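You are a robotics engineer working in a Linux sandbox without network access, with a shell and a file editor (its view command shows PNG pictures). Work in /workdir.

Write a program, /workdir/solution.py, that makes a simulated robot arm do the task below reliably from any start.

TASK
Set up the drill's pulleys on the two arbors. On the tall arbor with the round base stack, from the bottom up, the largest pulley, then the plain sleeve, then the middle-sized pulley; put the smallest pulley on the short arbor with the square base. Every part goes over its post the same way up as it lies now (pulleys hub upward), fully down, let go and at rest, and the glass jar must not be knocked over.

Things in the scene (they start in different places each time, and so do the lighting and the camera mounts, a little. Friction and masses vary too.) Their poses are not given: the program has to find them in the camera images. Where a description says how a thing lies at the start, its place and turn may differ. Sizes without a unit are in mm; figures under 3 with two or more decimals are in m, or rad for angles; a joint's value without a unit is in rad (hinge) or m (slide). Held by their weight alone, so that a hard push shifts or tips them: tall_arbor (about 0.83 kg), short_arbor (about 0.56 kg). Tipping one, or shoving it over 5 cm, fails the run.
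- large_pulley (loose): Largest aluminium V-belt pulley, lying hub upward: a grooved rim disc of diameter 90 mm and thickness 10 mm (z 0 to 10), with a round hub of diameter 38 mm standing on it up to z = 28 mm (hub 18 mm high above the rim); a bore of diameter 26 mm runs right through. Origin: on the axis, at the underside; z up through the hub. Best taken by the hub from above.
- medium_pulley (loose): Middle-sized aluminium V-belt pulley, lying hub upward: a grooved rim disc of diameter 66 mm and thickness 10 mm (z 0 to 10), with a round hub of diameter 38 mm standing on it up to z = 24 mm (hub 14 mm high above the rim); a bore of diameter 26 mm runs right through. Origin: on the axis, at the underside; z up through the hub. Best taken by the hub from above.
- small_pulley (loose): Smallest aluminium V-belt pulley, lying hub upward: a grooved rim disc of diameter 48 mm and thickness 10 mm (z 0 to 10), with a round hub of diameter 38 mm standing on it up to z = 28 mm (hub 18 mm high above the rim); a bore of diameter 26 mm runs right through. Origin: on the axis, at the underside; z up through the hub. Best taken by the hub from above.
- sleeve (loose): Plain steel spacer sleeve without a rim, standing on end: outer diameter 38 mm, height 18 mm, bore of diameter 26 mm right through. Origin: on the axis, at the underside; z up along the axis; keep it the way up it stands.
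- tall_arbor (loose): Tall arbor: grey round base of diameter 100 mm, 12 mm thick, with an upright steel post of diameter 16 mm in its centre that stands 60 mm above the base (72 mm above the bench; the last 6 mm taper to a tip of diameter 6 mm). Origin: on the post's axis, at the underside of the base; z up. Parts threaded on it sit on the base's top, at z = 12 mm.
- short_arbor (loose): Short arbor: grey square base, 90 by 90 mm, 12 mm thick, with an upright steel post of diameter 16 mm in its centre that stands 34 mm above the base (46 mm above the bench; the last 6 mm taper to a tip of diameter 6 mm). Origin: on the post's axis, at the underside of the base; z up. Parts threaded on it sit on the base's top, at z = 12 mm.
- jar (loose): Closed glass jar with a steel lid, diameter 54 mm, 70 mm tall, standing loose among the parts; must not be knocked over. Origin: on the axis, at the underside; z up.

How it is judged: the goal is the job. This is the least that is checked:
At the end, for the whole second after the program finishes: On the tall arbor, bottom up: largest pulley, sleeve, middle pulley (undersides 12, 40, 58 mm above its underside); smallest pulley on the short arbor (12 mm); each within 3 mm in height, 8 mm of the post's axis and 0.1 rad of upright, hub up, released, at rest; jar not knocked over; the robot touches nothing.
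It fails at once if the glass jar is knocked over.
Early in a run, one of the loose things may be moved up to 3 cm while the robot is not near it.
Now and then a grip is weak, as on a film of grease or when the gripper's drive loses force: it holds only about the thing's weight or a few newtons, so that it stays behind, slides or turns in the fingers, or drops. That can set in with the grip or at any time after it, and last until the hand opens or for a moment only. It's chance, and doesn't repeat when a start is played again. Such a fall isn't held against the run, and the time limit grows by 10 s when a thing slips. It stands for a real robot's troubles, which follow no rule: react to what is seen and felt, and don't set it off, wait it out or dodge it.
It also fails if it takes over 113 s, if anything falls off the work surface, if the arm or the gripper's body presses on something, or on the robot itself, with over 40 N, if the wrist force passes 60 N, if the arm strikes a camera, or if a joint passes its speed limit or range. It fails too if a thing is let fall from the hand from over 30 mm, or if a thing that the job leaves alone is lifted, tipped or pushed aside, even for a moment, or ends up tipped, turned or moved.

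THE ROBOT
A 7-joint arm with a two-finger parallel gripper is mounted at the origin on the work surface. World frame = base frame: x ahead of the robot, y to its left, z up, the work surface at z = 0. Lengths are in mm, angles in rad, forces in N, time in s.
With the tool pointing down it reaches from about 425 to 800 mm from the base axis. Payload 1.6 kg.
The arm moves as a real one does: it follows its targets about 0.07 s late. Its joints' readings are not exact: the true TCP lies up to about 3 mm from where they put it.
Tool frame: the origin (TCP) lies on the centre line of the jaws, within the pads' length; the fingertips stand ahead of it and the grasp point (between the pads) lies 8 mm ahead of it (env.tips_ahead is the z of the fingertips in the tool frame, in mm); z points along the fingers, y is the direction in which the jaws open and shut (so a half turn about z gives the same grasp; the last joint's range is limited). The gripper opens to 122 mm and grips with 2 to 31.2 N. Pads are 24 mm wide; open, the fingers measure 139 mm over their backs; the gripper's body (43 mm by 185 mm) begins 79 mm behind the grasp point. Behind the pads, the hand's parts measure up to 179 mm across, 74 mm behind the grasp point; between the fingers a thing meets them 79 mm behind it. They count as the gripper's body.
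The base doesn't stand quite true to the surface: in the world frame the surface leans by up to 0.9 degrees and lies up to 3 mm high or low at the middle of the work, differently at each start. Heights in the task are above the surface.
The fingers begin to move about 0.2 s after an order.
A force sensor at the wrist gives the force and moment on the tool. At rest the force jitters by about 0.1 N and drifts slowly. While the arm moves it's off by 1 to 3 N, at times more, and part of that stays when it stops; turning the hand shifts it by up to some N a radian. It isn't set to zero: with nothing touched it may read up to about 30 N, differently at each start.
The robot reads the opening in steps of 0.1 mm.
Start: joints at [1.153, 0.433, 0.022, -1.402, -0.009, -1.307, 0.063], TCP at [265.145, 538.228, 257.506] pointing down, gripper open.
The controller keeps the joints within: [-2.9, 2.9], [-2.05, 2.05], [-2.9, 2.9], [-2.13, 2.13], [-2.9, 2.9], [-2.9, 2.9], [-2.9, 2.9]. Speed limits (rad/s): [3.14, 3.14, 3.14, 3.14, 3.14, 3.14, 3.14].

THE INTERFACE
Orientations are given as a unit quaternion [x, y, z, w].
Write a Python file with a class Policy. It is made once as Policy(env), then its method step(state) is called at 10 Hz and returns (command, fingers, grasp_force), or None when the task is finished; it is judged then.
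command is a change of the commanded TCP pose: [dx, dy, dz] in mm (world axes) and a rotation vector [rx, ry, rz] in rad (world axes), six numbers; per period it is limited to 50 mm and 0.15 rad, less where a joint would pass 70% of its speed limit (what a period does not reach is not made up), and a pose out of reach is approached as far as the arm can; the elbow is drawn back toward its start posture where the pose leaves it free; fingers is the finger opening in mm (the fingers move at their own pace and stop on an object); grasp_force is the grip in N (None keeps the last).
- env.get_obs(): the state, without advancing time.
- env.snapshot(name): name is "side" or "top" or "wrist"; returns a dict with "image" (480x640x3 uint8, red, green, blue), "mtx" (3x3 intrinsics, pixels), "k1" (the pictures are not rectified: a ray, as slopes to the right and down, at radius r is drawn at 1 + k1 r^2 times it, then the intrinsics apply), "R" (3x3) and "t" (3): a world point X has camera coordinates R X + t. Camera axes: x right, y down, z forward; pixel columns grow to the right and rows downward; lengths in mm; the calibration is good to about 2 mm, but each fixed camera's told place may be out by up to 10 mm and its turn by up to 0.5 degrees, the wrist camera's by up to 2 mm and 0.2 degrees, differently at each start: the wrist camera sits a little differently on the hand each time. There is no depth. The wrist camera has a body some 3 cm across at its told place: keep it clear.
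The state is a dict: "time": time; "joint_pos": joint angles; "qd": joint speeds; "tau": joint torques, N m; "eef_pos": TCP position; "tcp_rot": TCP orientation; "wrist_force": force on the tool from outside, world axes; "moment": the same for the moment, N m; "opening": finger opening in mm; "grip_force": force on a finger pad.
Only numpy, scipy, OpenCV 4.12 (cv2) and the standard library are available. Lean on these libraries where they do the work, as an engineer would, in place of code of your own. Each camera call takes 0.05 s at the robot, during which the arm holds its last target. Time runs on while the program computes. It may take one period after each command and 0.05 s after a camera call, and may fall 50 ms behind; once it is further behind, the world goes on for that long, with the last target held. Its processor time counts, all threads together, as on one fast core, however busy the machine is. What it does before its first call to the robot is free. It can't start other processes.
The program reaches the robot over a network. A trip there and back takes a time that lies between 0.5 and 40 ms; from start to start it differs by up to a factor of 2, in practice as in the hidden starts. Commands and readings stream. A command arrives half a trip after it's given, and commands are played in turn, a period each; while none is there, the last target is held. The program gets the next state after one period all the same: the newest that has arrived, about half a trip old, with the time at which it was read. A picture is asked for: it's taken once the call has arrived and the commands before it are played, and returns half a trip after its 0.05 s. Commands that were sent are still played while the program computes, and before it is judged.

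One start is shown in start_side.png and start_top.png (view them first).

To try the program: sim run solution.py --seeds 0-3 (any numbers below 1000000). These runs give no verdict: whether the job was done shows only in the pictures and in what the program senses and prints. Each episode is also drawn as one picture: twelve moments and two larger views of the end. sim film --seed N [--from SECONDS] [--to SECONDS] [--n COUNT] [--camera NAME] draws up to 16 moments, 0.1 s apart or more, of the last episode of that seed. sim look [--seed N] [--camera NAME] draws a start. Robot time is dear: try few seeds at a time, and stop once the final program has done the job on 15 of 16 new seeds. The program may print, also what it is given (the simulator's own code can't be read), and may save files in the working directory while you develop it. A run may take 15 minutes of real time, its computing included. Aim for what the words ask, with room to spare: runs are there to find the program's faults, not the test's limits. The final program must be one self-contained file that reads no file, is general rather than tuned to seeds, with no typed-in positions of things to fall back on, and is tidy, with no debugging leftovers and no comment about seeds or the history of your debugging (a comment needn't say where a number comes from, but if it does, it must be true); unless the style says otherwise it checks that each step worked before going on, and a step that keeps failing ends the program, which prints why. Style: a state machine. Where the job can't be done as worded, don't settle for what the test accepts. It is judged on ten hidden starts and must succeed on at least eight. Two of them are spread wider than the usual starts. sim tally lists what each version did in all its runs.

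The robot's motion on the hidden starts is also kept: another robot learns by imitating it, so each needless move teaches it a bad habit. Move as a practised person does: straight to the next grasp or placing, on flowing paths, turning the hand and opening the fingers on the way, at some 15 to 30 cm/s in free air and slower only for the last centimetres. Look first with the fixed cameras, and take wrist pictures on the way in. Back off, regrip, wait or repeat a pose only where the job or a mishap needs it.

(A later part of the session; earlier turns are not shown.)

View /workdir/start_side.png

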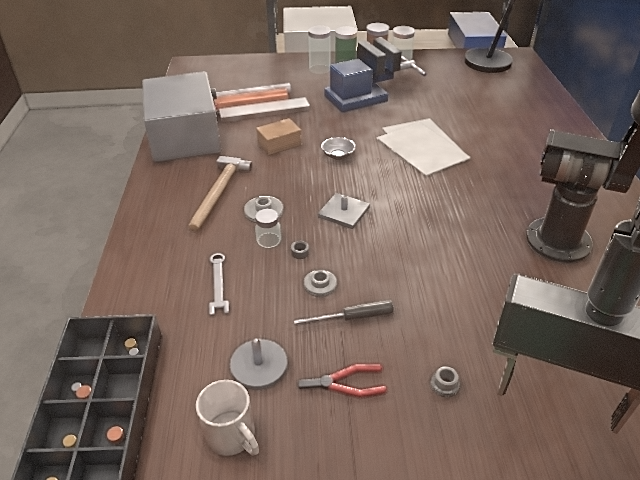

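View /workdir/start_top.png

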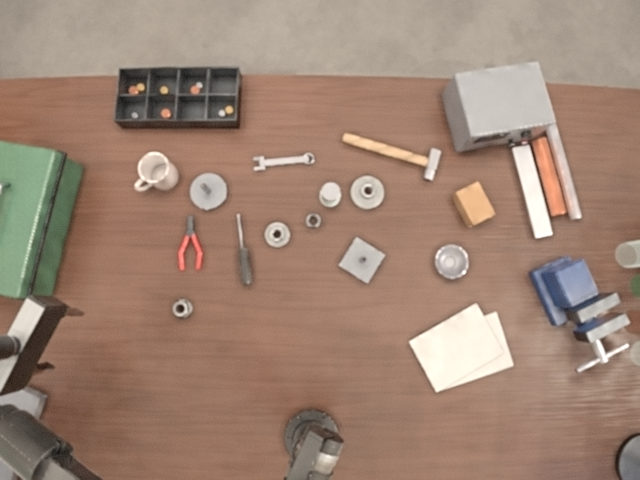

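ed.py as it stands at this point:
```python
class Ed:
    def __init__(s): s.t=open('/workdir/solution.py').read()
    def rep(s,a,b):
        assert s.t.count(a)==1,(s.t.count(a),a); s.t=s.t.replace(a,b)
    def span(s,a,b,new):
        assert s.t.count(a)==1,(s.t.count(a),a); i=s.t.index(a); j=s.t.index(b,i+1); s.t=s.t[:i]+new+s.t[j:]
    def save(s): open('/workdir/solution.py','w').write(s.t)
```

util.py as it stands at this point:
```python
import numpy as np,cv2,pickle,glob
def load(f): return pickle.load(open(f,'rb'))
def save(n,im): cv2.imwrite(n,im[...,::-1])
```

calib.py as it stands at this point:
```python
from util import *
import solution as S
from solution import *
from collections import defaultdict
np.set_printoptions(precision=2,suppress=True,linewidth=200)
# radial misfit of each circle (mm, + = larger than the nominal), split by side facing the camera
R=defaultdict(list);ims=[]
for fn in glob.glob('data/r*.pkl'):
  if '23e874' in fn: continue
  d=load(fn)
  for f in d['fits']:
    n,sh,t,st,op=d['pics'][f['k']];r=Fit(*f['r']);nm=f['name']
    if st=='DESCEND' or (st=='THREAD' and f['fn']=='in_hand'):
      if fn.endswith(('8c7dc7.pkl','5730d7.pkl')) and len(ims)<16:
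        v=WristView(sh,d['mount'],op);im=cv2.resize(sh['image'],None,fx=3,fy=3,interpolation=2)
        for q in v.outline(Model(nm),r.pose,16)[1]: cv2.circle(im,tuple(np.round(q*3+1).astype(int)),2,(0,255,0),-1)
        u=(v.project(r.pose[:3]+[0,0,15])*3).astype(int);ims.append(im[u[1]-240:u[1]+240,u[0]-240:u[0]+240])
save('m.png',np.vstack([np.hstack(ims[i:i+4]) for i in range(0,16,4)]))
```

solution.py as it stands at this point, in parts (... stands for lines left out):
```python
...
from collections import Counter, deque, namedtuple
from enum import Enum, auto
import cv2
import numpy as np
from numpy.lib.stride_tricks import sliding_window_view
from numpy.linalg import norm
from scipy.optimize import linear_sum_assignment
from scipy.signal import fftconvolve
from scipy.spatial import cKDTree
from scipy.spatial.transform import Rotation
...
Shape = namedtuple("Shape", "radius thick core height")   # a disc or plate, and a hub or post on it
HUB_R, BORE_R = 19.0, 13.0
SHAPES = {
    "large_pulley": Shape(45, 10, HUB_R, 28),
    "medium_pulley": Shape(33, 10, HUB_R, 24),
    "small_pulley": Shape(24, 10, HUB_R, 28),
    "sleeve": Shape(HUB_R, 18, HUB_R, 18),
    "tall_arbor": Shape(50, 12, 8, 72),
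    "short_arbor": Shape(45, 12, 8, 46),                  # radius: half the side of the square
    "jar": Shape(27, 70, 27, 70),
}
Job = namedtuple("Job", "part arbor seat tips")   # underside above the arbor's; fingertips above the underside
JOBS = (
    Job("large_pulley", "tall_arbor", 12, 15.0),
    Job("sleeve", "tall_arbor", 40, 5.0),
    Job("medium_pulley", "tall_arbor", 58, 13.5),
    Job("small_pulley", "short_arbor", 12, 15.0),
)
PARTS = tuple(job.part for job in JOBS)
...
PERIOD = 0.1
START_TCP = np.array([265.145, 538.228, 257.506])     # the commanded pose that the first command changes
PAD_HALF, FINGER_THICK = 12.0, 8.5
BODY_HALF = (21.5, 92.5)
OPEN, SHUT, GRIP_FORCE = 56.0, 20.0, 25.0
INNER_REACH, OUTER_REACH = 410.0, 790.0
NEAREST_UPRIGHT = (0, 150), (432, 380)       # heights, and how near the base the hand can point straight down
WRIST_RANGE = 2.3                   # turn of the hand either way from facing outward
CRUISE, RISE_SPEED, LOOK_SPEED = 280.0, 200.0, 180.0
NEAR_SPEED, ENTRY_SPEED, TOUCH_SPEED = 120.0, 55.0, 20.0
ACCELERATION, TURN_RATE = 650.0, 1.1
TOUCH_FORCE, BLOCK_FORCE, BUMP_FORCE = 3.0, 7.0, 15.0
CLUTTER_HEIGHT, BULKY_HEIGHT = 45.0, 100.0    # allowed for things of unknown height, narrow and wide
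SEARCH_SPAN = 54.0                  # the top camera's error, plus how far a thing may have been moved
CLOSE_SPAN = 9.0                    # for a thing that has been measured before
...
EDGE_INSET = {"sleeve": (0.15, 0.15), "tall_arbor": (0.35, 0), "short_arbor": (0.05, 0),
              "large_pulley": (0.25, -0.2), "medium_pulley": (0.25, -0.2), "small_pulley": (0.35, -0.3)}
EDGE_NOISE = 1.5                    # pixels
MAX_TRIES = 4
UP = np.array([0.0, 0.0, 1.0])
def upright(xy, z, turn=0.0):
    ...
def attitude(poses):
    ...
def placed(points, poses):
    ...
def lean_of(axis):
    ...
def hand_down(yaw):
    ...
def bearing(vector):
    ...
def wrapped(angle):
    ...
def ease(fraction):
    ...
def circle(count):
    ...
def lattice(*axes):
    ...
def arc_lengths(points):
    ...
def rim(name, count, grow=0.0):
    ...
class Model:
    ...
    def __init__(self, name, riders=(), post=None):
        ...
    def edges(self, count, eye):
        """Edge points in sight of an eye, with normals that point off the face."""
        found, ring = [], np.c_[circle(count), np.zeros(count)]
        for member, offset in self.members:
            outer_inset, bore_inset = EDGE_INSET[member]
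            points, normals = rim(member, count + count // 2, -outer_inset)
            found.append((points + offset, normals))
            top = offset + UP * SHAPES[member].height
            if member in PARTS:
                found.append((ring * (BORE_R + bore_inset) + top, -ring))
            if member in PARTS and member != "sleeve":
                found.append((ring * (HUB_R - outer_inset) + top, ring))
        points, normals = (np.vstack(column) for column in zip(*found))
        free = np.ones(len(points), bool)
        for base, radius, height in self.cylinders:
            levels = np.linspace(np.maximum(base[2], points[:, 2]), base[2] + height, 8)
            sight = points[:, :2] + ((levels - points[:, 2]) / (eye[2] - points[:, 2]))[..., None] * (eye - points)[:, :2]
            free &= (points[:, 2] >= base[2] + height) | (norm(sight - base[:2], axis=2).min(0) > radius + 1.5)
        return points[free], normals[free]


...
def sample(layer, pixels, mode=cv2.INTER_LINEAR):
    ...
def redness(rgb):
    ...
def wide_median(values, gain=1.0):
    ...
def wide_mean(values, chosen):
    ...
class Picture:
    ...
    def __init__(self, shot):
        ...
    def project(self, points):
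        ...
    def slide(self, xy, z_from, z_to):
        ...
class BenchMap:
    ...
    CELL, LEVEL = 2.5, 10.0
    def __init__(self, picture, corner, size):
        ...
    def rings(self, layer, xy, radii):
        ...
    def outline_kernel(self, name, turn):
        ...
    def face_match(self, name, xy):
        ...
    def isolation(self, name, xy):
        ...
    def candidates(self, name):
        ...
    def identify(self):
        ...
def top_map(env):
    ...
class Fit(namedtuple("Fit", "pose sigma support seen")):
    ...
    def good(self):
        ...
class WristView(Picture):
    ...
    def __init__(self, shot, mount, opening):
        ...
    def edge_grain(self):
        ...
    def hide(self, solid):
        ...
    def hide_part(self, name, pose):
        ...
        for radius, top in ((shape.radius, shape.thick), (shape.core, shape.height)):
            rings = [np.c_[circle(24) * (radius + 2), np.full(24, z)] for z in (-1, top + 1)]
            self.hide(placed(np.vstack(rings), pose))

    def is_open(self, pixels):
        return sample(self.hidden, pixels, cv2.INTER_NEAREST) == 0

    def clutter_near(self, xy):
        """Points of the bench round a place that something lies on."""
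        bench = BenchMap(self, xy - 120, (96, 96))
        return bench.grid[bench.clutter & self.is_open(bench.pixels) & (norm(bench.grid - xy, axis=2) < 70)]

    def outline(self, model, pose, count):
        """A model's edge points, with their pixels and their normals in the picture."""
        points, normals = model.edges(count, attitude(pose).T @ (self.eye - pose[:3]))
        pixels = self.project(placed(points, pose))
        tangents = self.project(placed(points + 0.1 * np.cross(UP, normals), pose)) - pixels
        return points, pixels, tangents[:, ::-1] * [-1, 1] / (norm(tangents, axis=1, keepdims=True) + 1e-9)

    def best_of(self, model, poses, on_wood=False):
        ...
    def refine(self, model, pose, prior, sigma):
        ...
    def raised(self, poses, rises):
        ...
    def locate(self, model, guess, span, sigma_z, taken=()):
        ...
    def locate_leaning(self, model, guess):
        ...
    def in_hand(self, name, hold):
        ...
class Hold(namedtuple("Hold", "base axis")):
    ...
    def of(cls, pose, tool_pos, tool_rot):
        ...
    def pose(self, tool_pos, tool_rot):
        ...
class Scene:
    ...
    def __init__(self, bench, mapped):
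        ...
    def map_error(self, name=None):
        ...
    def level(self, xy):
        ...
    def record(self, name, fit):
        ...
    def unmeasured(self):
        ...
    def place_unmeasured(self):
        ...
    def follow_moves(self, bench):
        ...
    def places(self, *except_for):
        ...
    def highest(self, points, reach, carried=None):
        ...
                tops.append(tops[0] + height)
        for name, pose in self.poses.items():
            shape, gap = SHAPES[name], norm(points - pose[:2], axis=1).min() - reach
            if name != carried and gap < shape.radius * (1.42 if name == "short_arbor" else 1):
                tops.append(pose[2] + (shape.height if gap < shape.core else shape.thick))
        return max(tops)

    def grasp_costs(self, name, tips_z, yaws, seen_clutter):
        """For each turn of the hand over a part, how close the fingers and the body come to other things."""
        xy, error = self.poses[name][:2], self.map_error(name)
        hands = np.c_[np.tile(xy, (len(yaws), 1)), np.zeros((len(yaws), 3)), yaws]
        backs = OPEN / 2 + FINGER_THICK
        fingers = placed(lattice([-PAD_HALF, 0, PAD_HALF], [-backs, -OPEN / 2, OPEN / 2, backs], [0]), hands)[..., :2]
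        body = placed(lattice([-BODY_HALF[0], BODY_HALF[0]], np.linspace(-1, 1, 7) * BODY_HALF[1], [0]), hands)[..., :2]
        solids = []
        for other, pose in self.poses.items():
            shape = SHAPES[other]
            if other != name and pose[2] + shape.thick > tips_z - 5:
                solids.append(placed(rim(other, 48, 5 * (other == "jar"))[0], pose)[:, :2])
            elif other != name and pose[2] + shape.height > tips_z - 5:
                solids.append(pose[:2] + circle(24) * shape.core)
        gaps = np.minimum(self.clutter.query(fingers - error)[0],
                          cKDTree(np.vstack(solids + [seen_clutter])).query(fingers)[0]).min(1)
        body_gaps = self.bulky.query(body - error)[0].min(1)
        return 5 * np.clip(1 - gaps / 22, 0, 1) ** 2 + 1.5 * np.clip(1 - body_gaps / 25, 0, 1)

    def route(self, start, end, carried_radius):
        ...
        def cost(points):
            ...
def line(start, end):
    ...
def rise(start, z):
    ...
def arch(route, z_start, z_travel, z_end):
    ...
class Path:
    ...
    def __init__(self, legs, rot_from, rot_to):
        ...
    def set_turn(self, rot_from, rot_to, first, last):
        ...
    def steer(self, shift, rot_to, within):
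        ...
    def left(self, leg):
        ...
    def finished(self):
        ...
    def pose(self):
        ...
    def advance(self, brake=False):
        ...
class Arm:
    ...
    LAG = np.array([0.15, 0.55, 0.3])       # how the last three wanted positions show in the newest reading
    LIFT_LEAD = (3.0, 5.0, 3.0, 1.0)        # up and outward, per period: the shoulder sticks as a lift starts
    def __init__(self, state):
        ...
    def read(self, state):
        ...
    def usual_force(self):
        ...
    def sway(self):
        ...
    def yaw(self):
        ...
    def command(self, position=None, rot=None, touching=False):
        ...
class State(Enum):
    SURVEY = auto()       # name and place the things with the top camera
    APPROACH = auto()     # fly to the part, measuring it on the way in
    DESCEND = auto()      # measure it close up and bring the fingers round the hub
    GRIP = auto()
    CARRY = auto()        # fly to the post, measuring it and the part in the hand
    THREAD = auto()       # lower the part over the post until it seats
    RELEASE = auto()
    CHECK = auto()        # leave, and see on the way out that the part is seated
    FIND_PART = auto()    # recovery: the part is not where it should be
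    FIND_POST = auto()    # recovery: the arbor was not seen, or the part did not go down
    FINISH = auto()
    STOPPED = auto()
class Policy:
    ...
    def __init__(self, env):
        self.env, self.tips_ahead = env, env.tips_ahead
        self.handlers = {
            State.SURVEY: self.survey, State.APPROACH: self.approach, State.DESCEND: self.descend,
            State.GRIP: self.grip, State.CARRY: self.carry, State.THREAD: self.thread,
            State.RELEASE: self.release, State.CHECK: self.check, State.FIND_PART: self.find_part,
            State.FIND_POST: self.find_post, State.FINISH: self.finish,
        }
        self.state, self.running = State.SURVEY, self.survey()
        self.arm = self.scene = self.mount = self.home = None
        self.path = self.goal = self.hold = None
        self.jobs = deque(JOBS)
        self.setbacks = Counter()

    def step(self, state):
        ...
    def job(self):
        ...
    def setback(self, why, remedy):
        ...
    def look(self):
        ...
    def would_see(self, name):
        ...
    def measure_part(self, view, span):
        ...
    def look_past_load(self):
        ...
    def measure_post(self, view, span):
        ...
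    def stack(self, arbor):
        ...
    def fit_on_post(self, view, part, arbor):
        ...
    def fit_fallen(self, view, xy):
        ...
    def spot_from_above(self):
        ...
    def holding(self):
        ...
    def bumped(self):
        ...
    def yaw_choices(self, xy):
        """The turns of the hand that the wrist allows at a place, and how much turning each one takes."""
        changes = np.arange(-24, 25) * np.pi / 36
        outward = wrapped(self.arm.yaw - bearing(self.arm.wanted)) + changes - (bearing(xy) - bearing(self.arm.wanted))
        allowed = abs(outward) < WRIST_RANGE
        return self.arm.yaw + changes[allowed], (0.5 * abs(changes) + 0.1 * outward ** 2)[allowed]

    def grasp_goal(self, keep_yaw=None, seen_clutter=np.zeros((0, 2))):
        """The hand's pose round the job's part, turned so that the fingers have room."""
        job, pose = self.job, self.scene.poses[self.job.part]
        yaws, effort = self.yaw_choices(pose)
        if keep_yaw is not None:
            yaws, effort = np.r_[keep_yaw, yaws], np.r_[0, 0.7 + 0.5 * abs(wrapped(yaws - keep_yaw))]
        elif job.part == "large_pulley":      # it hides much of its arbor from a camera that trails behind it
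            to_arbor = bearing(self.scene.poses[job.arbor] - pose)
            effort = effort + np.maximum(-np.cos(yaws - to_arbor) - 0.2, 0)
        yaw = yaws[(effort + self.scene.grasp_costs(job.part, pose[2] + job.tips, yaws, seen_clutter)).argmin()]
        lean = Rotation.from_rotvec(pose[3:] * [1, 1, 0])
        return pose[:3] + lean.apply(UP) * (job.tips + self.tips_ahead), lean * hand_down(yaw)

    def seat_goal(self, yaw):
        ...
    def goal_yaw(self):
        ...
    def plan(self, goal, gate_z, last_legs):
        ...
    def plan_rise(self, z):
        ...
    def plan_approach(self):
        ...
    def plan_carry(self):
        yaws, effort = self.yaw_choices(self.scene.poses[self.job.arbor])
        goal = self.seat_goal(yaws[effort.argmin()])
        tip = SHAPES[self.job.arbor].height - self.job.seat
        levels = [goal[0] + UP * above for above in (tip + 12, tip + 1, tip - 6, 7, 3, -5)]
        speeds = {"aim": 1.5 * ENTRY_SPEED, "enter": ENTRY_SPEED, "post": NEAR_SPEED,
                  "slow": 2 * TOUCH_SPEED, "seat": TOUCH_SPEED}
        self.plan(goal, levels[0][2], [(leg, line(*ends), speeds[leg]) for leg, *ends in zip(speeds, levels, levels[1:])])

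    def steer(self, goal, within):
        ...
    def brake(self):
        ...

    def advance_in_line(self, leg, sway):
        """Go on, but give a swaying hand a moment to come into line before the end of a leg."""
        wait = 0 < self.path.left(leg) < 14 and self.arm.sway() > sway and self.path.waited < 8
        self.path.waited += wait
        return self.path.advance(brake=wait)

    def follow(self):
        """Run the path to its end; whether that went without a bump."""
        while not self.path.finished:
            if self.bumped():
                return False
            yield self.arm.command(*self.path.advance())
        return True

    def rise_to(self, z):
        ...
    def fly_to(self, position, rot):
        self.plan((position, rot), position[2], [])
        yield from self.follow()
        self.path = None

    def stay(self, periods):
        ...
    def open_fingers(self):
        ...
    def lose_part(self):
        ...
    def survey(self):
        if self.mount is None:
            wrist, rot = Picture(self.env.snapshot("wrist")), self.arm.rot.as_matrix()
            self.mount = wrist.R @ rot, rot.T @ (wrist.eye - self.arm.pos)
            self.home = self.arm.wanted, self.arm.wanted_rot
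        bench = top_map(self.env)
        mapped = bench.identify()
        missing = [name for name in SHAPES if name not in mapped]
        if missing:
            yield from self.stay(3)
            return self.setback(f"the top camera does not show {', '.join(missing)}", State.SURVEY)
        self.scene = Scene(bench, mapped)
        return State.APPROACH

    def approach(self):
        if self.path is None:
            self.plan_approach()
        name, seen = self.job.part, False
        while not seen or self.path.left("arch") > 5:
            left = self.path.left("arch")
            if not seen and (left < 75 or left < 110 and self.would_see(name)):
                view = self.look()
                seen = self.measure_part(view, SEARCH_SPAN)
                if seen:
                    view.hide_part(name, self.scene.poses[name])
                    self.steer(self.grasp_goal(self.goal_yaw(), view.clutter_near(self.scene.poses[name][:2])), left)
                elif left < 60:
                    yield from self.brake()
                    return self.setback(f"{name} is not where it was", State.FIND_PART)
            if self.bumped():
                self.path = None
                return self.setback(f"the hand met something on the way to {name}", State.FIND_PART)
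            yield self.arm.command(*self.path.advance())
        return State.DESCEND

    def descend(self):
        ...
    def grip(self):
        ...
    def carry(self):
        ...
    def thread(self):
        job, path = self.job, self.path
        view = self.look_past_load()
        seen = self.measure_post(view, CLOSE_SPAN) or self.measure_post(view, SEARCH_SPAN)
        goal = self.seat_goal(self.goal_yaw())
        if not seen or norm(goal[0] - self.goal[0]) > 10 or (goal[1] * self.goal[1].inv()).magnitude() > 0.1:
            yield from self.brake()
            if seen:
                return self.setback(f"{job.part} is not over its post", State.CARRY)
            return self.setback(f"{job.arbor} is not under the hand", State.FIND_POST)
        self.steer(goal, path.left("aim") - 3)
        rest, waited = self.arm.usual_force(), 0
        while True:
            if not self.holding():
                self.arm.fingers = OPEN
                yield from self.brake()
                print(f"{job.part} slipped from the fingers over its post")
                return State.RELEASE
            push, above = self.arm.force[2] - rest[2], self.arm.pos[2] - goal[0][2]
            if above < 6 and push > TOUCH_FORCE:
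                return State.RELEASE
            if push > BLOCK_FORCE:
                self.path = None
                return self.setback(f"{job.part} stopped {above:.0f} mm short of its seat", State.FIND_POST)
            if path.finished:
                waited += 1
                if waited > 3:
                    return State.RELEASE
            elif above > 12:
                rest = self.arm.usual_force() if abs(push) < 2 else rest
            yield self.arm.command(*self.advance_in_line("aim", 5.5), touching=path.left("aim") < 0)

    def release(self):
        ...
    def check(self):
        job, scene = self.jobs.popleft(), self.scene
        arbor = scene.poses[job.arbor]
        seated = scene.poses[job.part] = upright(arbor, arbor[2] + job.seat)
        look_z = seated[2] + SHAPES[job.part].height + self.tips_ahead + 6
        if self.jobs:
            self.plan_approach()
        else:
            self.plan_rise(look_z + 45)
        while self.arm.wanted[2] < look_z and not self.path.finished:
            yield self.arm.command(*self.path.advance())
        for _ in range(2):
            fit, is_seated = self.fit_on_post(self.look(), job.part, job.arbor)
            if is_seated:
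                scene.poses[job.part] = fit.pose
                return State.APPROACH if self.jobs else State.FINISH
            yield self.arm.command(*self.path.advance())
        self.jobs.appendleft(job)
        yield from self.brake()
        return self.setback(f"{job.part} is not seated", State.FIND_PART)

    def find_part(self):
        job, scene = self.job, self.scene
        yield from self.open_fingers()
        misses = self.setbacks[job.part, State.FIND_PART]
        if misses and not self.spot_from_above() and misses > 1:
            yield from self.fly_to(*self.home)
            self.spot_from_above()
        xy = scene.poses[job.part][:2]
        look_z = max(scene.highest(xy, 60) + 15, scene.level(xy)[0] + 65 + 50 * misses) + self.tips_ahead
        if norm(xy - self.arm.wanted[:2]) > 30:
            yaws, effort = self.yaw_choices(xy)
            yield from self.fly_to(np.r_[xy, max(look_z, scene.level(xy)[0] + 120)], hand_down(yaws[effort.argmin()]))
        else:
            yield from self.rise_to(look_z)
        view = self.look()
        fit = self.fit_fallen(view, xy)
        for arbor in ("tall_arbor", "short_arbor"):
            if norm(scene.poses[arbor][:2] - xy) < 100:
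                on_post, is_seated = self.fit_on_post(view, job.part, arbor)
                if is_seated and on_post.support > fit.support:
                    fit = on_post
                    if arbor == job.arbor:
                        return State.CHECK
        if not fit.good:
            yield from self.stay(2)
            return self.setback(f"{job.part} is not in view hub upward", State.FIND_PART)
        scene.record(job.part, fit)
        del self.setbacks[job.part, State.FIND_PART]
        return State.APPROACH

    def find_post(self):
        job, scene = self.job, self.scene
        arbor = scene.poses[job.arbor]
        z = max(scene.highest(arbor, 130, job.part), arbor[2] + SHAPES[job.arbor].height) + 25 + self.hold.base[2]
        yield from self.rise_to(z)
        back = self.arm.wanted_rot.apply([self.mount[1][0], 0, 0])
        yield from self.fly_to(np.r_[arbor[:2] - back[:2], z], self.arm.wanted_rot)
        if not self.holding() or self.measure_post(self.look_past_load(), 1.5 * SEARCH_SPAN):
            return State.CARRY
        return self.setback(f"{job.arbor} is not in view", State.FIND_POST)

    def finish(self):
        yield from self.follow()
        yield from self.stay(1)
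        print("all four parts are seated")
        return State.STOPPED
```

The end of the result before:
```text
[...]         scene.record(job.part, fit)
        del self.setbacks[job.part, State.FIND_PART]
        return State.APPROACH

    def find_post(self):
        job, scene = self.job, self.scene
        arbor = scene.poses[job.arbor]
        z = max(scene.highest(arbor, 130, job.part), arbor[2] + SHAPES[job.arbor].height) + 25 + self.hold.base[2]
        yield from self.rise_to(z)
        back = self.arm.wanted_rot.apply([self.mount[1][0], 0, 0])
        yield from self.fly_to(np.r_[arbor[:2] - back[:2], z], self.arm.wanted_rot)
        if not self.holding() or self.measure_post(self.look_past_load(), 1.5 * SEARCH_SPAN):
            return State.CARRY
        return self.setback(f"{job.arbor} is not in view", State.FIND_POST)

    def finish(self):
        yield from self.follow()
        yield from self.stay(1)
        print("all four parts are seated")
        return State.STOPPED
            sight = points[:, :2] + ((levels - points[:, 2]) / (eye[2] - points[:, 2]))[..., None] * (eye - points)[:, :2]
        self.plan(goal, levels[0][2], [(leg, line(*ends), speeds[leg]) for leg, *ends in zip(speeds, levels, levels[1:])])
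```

```bash
cd /workdir; python3 ana.py 42b8e2 | grep -E "pos-goal|cpu" | cut -c1-110 | head -24; python3 - <<'E'
from ed import Ed
e=Ed()
e.span('    def follow(self)','    def stay(','''    def run_out(self):
        while not self.path.finished:
            yield self.arm.command(*self.path.advance())
        self.path = None

    def rise_to(self, z):
        self.plan_rise(z)
        yield from self.run_out()

    def back_off(self):
        yield from self.rise_to(self.arm.wanted[2] + 30)

    def fly_to(self, position, rot=None):
        self.plan((position, rot or hand_down(self.easiest_yaw(position))), position[2], [])
        while not self.path.finished and not self.bumped():
            yield self.arm.command(*self.path.advance())
        if not self.path.finished:
            yield from self.back_off()
        self.path = None

''')
e.rep('position, rot=None):\n        self.plan((position, rot or hand_down(self.easiest_yaw(position))), position[2], [])','position):\n        self.plan((position, hand_down(self.easiest_yaw(position))), position[2], [])')
e.rep('''    def grasp_goal(self''','''    def easiest_yaw(self, xy):
        yaws, effort = self.yaw_choices(xy)
        return yaws[effort.argmin()]

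    def grasp_goal(self''')
e.rep('''        yaws, effort = self.yaw_choices(self.scene.poses[self.job.arbor])
        goal = self.seat_goal(yaws[effort.argmin()])''','''        goal = self.seat_goal(self.easiest_yaw(self.scene.poses[self.job.arbor]))''')
e.rep('''            yaws, effort = self.yaw_choices(xy)
            yield from self.fly_to(np.r_[xy, max(look_z, scene.level(xy)[0] + 120)], hand_down(yaws[effort.argmin()]))''','''            yield from self.fly_to(np.r_[xy, max(look_z, scene.level(xy)[0] + 120)])''')
e.rep('self.fly_to(*self.home)','self.fly_to(START_TCP)      # out of the top camera\'s way')
e.rep('            self.home = self.arm.wanted, self.arm.wanted_rot\n','')
e.rep('self.mount = self.home = None','self.mount = None')
e.rep('np.r_[arbor[:2] - back[:2], z], self.arm.wanted_rot)','np.r_[arbor[:2] - back[:2], z])      # the camera over the arbor')
e.rep('''            if self.bumped():
                self.path = None
                return self.setback(f"the hand''','''            if self.bumped():
                yield from self.back_off()
                return self.setback(f"the hand''')
e.rep('''            if self.bumped():
                self.path = None
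                return self.setback(f"{job.part} met''','''            if self.bumped():
                yield from self.back_off()
                return self.setback(f"{job.part} met''')
e.rep('''        yield from self.follow()
''','''        yield from self.run_out()
''')
e.rep('''            sight = points[:, :2] + ((levels - points[:, 2]) / (eye[2] - points[:, 2]))[..., None] * (eye - points)[:, :2]''','''            share = (levels - points[:, 2]) / (eye[2] - points[:, 2])
            sight = points[:, :2] + share[..., None] * (eye - points)[:, :2]''')
e.rep('''        self.plan(goal, levels[0][2], [(leg, line(*ends), speeds[leg]) for leg, *ends in zip(speeds, levels, levels[1:])])''','''        legs = [(leg, line(upper, lower), speeds[leg]) for leg, upper, lower in zip(speeds, levels, levels[1:])]
        self.plan(goal, levels[0][2], legs)''')
e.rep('''        self.arm = self.scene = self.mount = None
        self.path = self.goal = self.hold = None
        self.jobs = deque(JOBS)
''','''        self.arm = self.scene = None
        self.mount = None                 # the wrist camera's turn and place on the hand
        self.path = self.goal = None      # the move under way, and the hand's pose that it aims at
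        self.hold = None
        self.jobs = deque(JOBS)           # those still to do
''')
e.rep('''            if path.finished:
                waited += 1''','''            if path.finished:         # past the seat with nothing felt, as with a weak grip: CHECK will tell
                waited += 1''')
e.rep('''        while self.arm.wanted[2] < look_z and not''','''        look_z = min(look_z, self.path.points[:, 2].max() - 1)
        while self.arm.wanted[2] < look_z and not''')
e.save()
E
python3 -m pyflakes solution.py 2>&1 | head; sed -n '1,75p' solution.py
```

View /workdir/m1.png

```text
3.9 DESCEND pos-goal [-1.2 -2.3 42.6] F [ 1.  -0.9  0.1] op 56.0 g 0.0 trim [ 0.1 -0.2  0. ]
4.5 GRIP pos-goal [0.1 0.2 2.2] F [-0.5 -0.2  0.1] op 56.0 g 0.0 trim [-0.4 -0.5  0. ]
4.9 CARRY pos-goal [-0.5 -0.6 -0.8] F [-0.2  0.4  2.8] op 37.7 g 25.0 trim [-0.4 -0.5  0. ]
5.4 FIND_PART pos-goal [-100.5 -487.7   22.9] F [-0.1  0.2  1.4] op 20.1 g 0.0 trim [-0.3 -0.5  0. ]
6.0 APPROACH pos-goal [-102.3 -484.9   38.2] F [0.1 0.1 1.4] op 56.0 g 0.0 trim [-0.1 -0.5  0. ]
6.4 DESCEND pos-goal [ 3.7 -0.7 49.5] F [0.4 0.1 1.3] op 56.0 g 0.0 trim [-0.2 -0.5  0. ]
7.0 GRIP pos-goal [-0.2 -0.2  0.2] F [-0.1 -0.1 -0.4] op 56.0 g 0.0 trim [-0.2 -0.5  0. ]
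7.4 CARRY pos-goal [-0.5 -0.3 -0.6] F [0.2 0.  0.7] op 37.7 g 25.0 trim [-0.2 -0.5  0. ]
10.1 THREAD pos-goal [-6.4 -8.9 83.3] F [-0.6  2.6 -3.1] op 37.7 g 25.0 trim [-0.2 -0.5  0. ]
11.5 RELEASE pos-goal [ 0.2 -0.4  0.5] F [-0.   0.3  2.5] op 37.7 g 25.0 trim [-0.2 -0.5  0. ]
11.8 CHECK pos-goal [ 0.9 -0.3 -1. ] F [ 0.3 -0.3 -0.1] op 49.5 g 0.0 trim [-0.2 -0.5  0. ]
12.1 APPROACH pos-goal [150.6  19.5  34. ] F [ 0.9  0.5 -0.4] op 56.0 g 0.0 trim [-0.2 -0.5  0. ]
13.6 DESCEND pos-goal [ 3.9  1.1 56.4] F [-0.6 -0.5  0.7] op 56.0 g 0.0 trim [-0.2 -0.5  0. ]
14.2 GRIP pos-goal [-0.1  0.1  0.4] F [-0.5  0.  -0.4] op 56.0 g 0.0 trim [-0.5 -0.5  0. ]
14.6 CARRY pos-goal [-0.2 -0.2  0. ] F [ 0.2  0.2 -0. ] op 38.1 g 25.0 trim [-0.5 -0.5  0. ]
15.9 THREAD pos-goal [-20.3  -2.4  60.7] F [ 0.4  0.7 -0.8] op 37.7 g 25.0 trim [-0.3 -0.4  0. ]
17.1 RELEASE pos-goal [ 0.   0.4 -1.2] F [-0.8  0.6  3.1] op 37.7 g 25.0 trim [-0.3 -0.4  0. ]
17.4 CHECK pos-goal [-0.6 -1.5 -2.8] F [-0.   0.   0.5] op 53.7 g 0.0 trim [-0.3 -0.4  0. ]
17.7 APPROACH pos-goal [162.1 374.7  45.5] F [ 0.8  0.8 -0.2] op 56.0 g 0.0 trim [-0.3 -0.4  0.1]
20.7 DESCEND pos-goal [ 2.4  0.6 46.8] F [0.  0.3 1.1] op 56.0 g 0.0 trim [-0.3 -0.4  0.1]
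21.2 GRIP pos-goal [-0.3 -0.1  2.4] F [-0.2  0.2  0.2] op 56.0 g 0.0 trim [-0.4 -0.4  0.1]
21.6 CARRY pos-goal [-0.5 -0.2  0.1] F [0.2 0.1 0.3] op 37.8 g 25.0 trim [-0.4 -0.4  0.1]
23.9 THREAD pos-goal [ -6.6 -20.1  41.3] F [-0.2  0.  -1.5] op 37.8 g 25.0 trim [-0.4 -0.4  0.1]
24.8 RELEASE pos-goal [ 0.1  0.3 -0.5] F [-0.1  0.3  2.2] op 37.8 g 25.0 trim [-0.4 -0.4  0.1]
"""Set up the drill's pulleys on their two arbors.

The top camera names the things and maps the clutter. The wrist camera measures each part and
arbor on the way in, and the part in the hand, by fitting the thing's known edges. Each part is
lowered until the wrist feels it seat, and is looked at again on the way out. Policy is the
state machine that does this. Lengths are in mm, angles in rad, forces in N, time in s.
"""
from collections import Counter, deque, namedtuple
from enum import Enum, auto

import cv2
import numpy as np
from numpy.lib.stride_tricks import sliding_window_view
from numpy.linalg import norm
from scipy.optimize import linear_sum_assignment
from scipy.signal import fftconvolve
from scipy.spatial import cKDTree
from scipy.spatial.transform import Rotation

cv2.setNumThreads(1)

# ---------------------------------------------------------------- the job
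Shape = namedtuple("Shape", "radius thick core height")   # a disc or plate, and a hub or post on it
HUB_R, BORE_R = 19.0, 13.0
SHAPES = {
    "large_pulley": Shape(45, 10, HUB_R, 28),
    "medium_pulley": Shape(33, 10, HUB_R, 24),
    "small_pulley": Shape(24, 10, HUB_R, 28),
    "sleeve": Shape(HUB_R, 18, HUB_R, 18),
    "tall_arbor": Shape(50, 12, 8, 72),
    "short_arbor": Shape(45, 12, 8, 46),                  # radius: half the side of the square
    "jar": Shape(27, 70, 27, 70),
}
Job = namedtuple("Job", "part arbor seat tips")   # underside above the arbor's; fingertips above the underside
JOBS = (
    Job("large_pulley", "tall_arbor", 12, 15.0),
    Job("sleeve", "tall_arbor", 40, 5.0),
    Job("medium_pulley", "tall_arbor", 58, 13.5),
    Job("small_pulley", "short_arbor", 12, 15.0),
)
PARTS = tuple(job.part for job in JOBS)

# ---------------------------------------------------------------- the robot, and how it is driven
PERIOD = 0.1
START_TCP = np.array([265.145, 538.228, 257.506])     # the commanded pose that the first command changes
PAD_HALF, FINGER_THICK = 12.0, 8.5
BODY_HALF = (21.5, 92.5)
OPEN, SHUT, GRIP_FORCE = 56.0, 20.0, 25.0
INNER_REACH, OUTER_REACH = 410.0, 790.0
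NEAREST_UPRIGHT = (0, 150), (432, 380)       # heights, and how near the base the hand can point straight down
WRIST_RANGE = 2.3                   # turn of the hand either way from facing outward
CRUISE, RISE_SPEED, LOOK_SPEED = 280.0, 200.0, 180.0
NEAR_SPEED, ENTRY_SPEED, TOUCH_SPEED = 120.0, 55.0, 20.0
ACCELERATION, TURN_RATE = 650.0, 1.1
TOUCH_FORCE, BLOCK_FORCE, BUMP_FORCE = 3.0, 7.0, 15.0
CLUTTER_HEIGHT, BULKY_HEIGHT = 45.0, 100.0    # allowed for things of unknown height, narrow and wide
SEARCH_SPAN = 54.0                  # the top camera's error, plus how far a thing may have been moved
CLOSE_SPAN = 9.0                    # for a thing that has been measured before
# How far into its face a rounded edge shows in a picture: (outer edges, bore).
EDGE_INSET = {"sleeve": (0.15, 0.15), "tall_arbor": (0.35, 0), "short_arbor": (0.05, 0),
              "large_pulley": (0.25, -0.2), "medium_pulley": (0.25, -0.2), "small_pulley": (0.35, -0.3)}
EDGE_NOISE = 1.5                    # pixels
MAX_TRIES = 4
UP = np.array([0.0, 0.0, 1.0])


# ---------------------------------------------------------------- geometry
# A thing's pose is [x, y, z, lean about x, lean about y, turn], of the centre of its underside.
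def upright(xy, z, turn=0.0):
    return np.array([xy[0], xy[1], z, 0.0, 0.0, turn])


def attitude(poses):
    """Rotation matrices of one pose or many."""
    lean, turn = poses[..., 3:] * [1, 1, 0], poses[..., 3:] * UP
```

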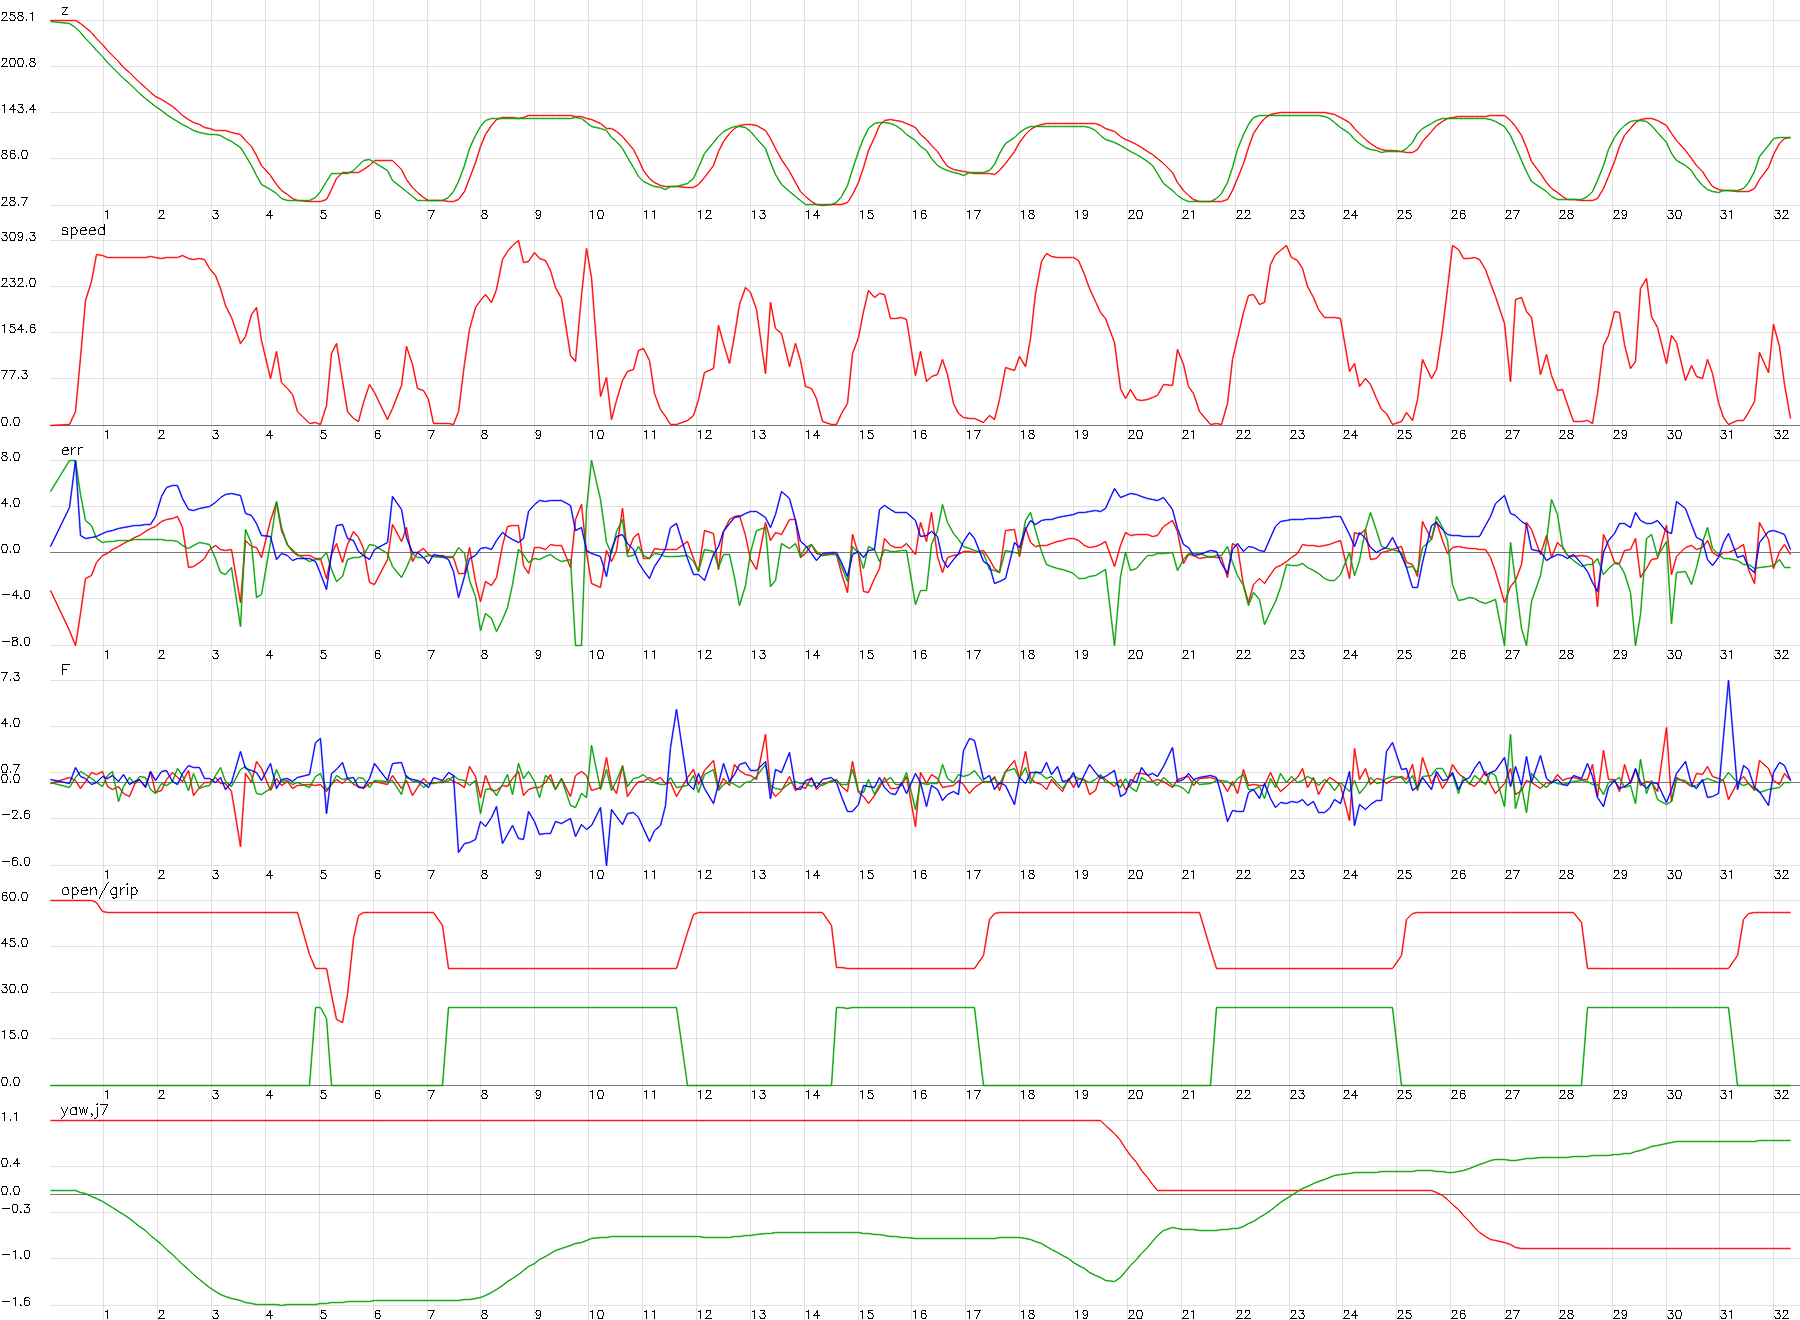

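```bash
cd /workdir; cat > cl.py <<'E'
from util import *
from solution import *
outs=[]
for fn in glob.glob('data/r*.pkl'):
  d=load(fn);L=d['log'];t=np.array([l[0]['time'] for l in L])
  for f in d['fits']:
    n,sh,tt,st,op=d['pics'][f['k']];r=Fit(*f['r']);nm=f['name']
    if st!='APPROACH' or 'model' not in f: continue
    i=np.searchsorted(t,tt);j=next((k for k in range(i,len(L)) if L[k][1]=='GRIP'),None)
    if j is None: continue
    v=WristView(sh,d['mount'],op);v.hide_part(nm,r.pose);P=v.clutter_near(r.pose[:2])
    if abs(L[j][6]-L[i][6])>.45 and norm(L[i][2][:2]-r.pose[:2])>40:
      im=sh['image'].copy()
      for q in v.project(np.c_[P,np.full(len(P),10)]) if len(P) else []: cv2.circle(im,tuple(q.astype(int)),1,(0,0,255),-1)
      for yaw,c in((L[i][6],(255,0,0)),(L[j][6],(0,255,0))):
        for s in(1,-1): cv2.polylines(im,[v.project(placed(np.array([[-12,28*s,12],[12,28*s,12],[12,36.5*s,12],[-12,36.5*s,12.]]),upright(r.pose,r.pose[2],yaw))).astype('i4')],True,c,1)
      u=np.clip(v.project(r.pose[:3]).astype(int),160,[480,320]);im=im[u[1]-160:u[1]+160,u[0]-160:u[0]+160].copy();cv2.putText(im,'%s %.1f %.2f'%(fn[6:12],tt,L[j][6]-L[i][6]),(2,14),0,.5,(255,255,0));outs.append(im)
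print(len(outs));outs+=[outs[0]*0]*(-len(outs)%5);save('m.png',np.vstack([np.hstack(outs[i:i+5]) for i in range(0,len(outs),5)]))
E
python3 cl.py; ls data/r*.pkl | wc -l
```

View /workdir/m.png

```text
3
18
```

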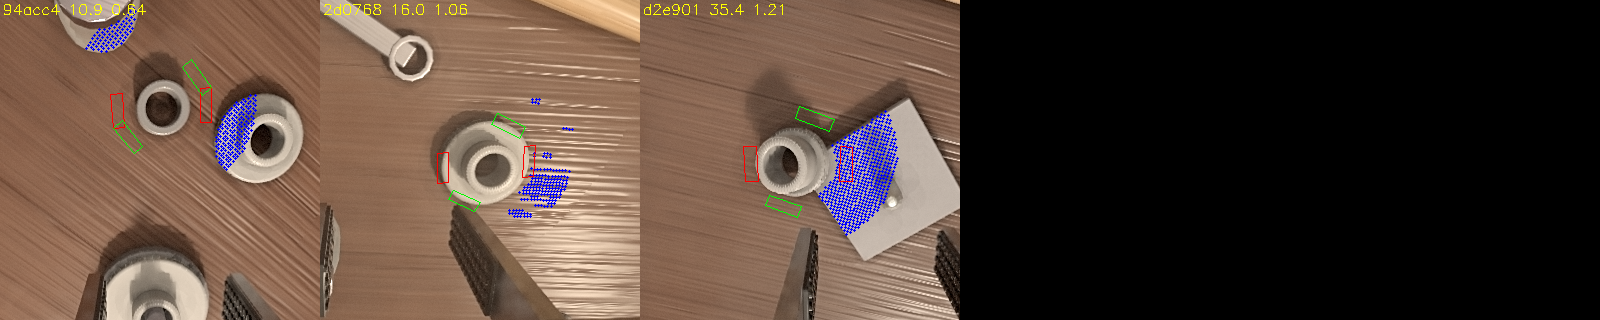

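```bash
cd /workdir; python3 - <<'E'
from ed import Ed
e=Ed()
e.span('    def clutter_near','    def outline(self','''    def metal_near(self, xy):
        """Points of the bench round a place that are covered by metal; thin streaks of glare are left out."""
        bench = BenchMap(self, xy - 120, (96, 96))
        covered = cv2.morphologyEx(bench.metal, cv2.MORPH_OPEN, np.ones((3, 3))) > 0.75
        return bench.grid[covered & self.is_open(bench.pixels) & (norm(bench.grid - xy, axis=2) < 70)]

''')
e.t=e.t.replace('view.clutter_near','view.metal_near').replace('seen_clutter','seen_metal')
e.save()
E
sed -i 's/clutter_near/metal_near/; s/    if abs(L\[j\]\[6\].*/    if len(P) and norm(P-r.pose[:2],axis=1).min()<56:/' cl.py; python3 cl.py
```

View /workdir/m.png

```text
24
```

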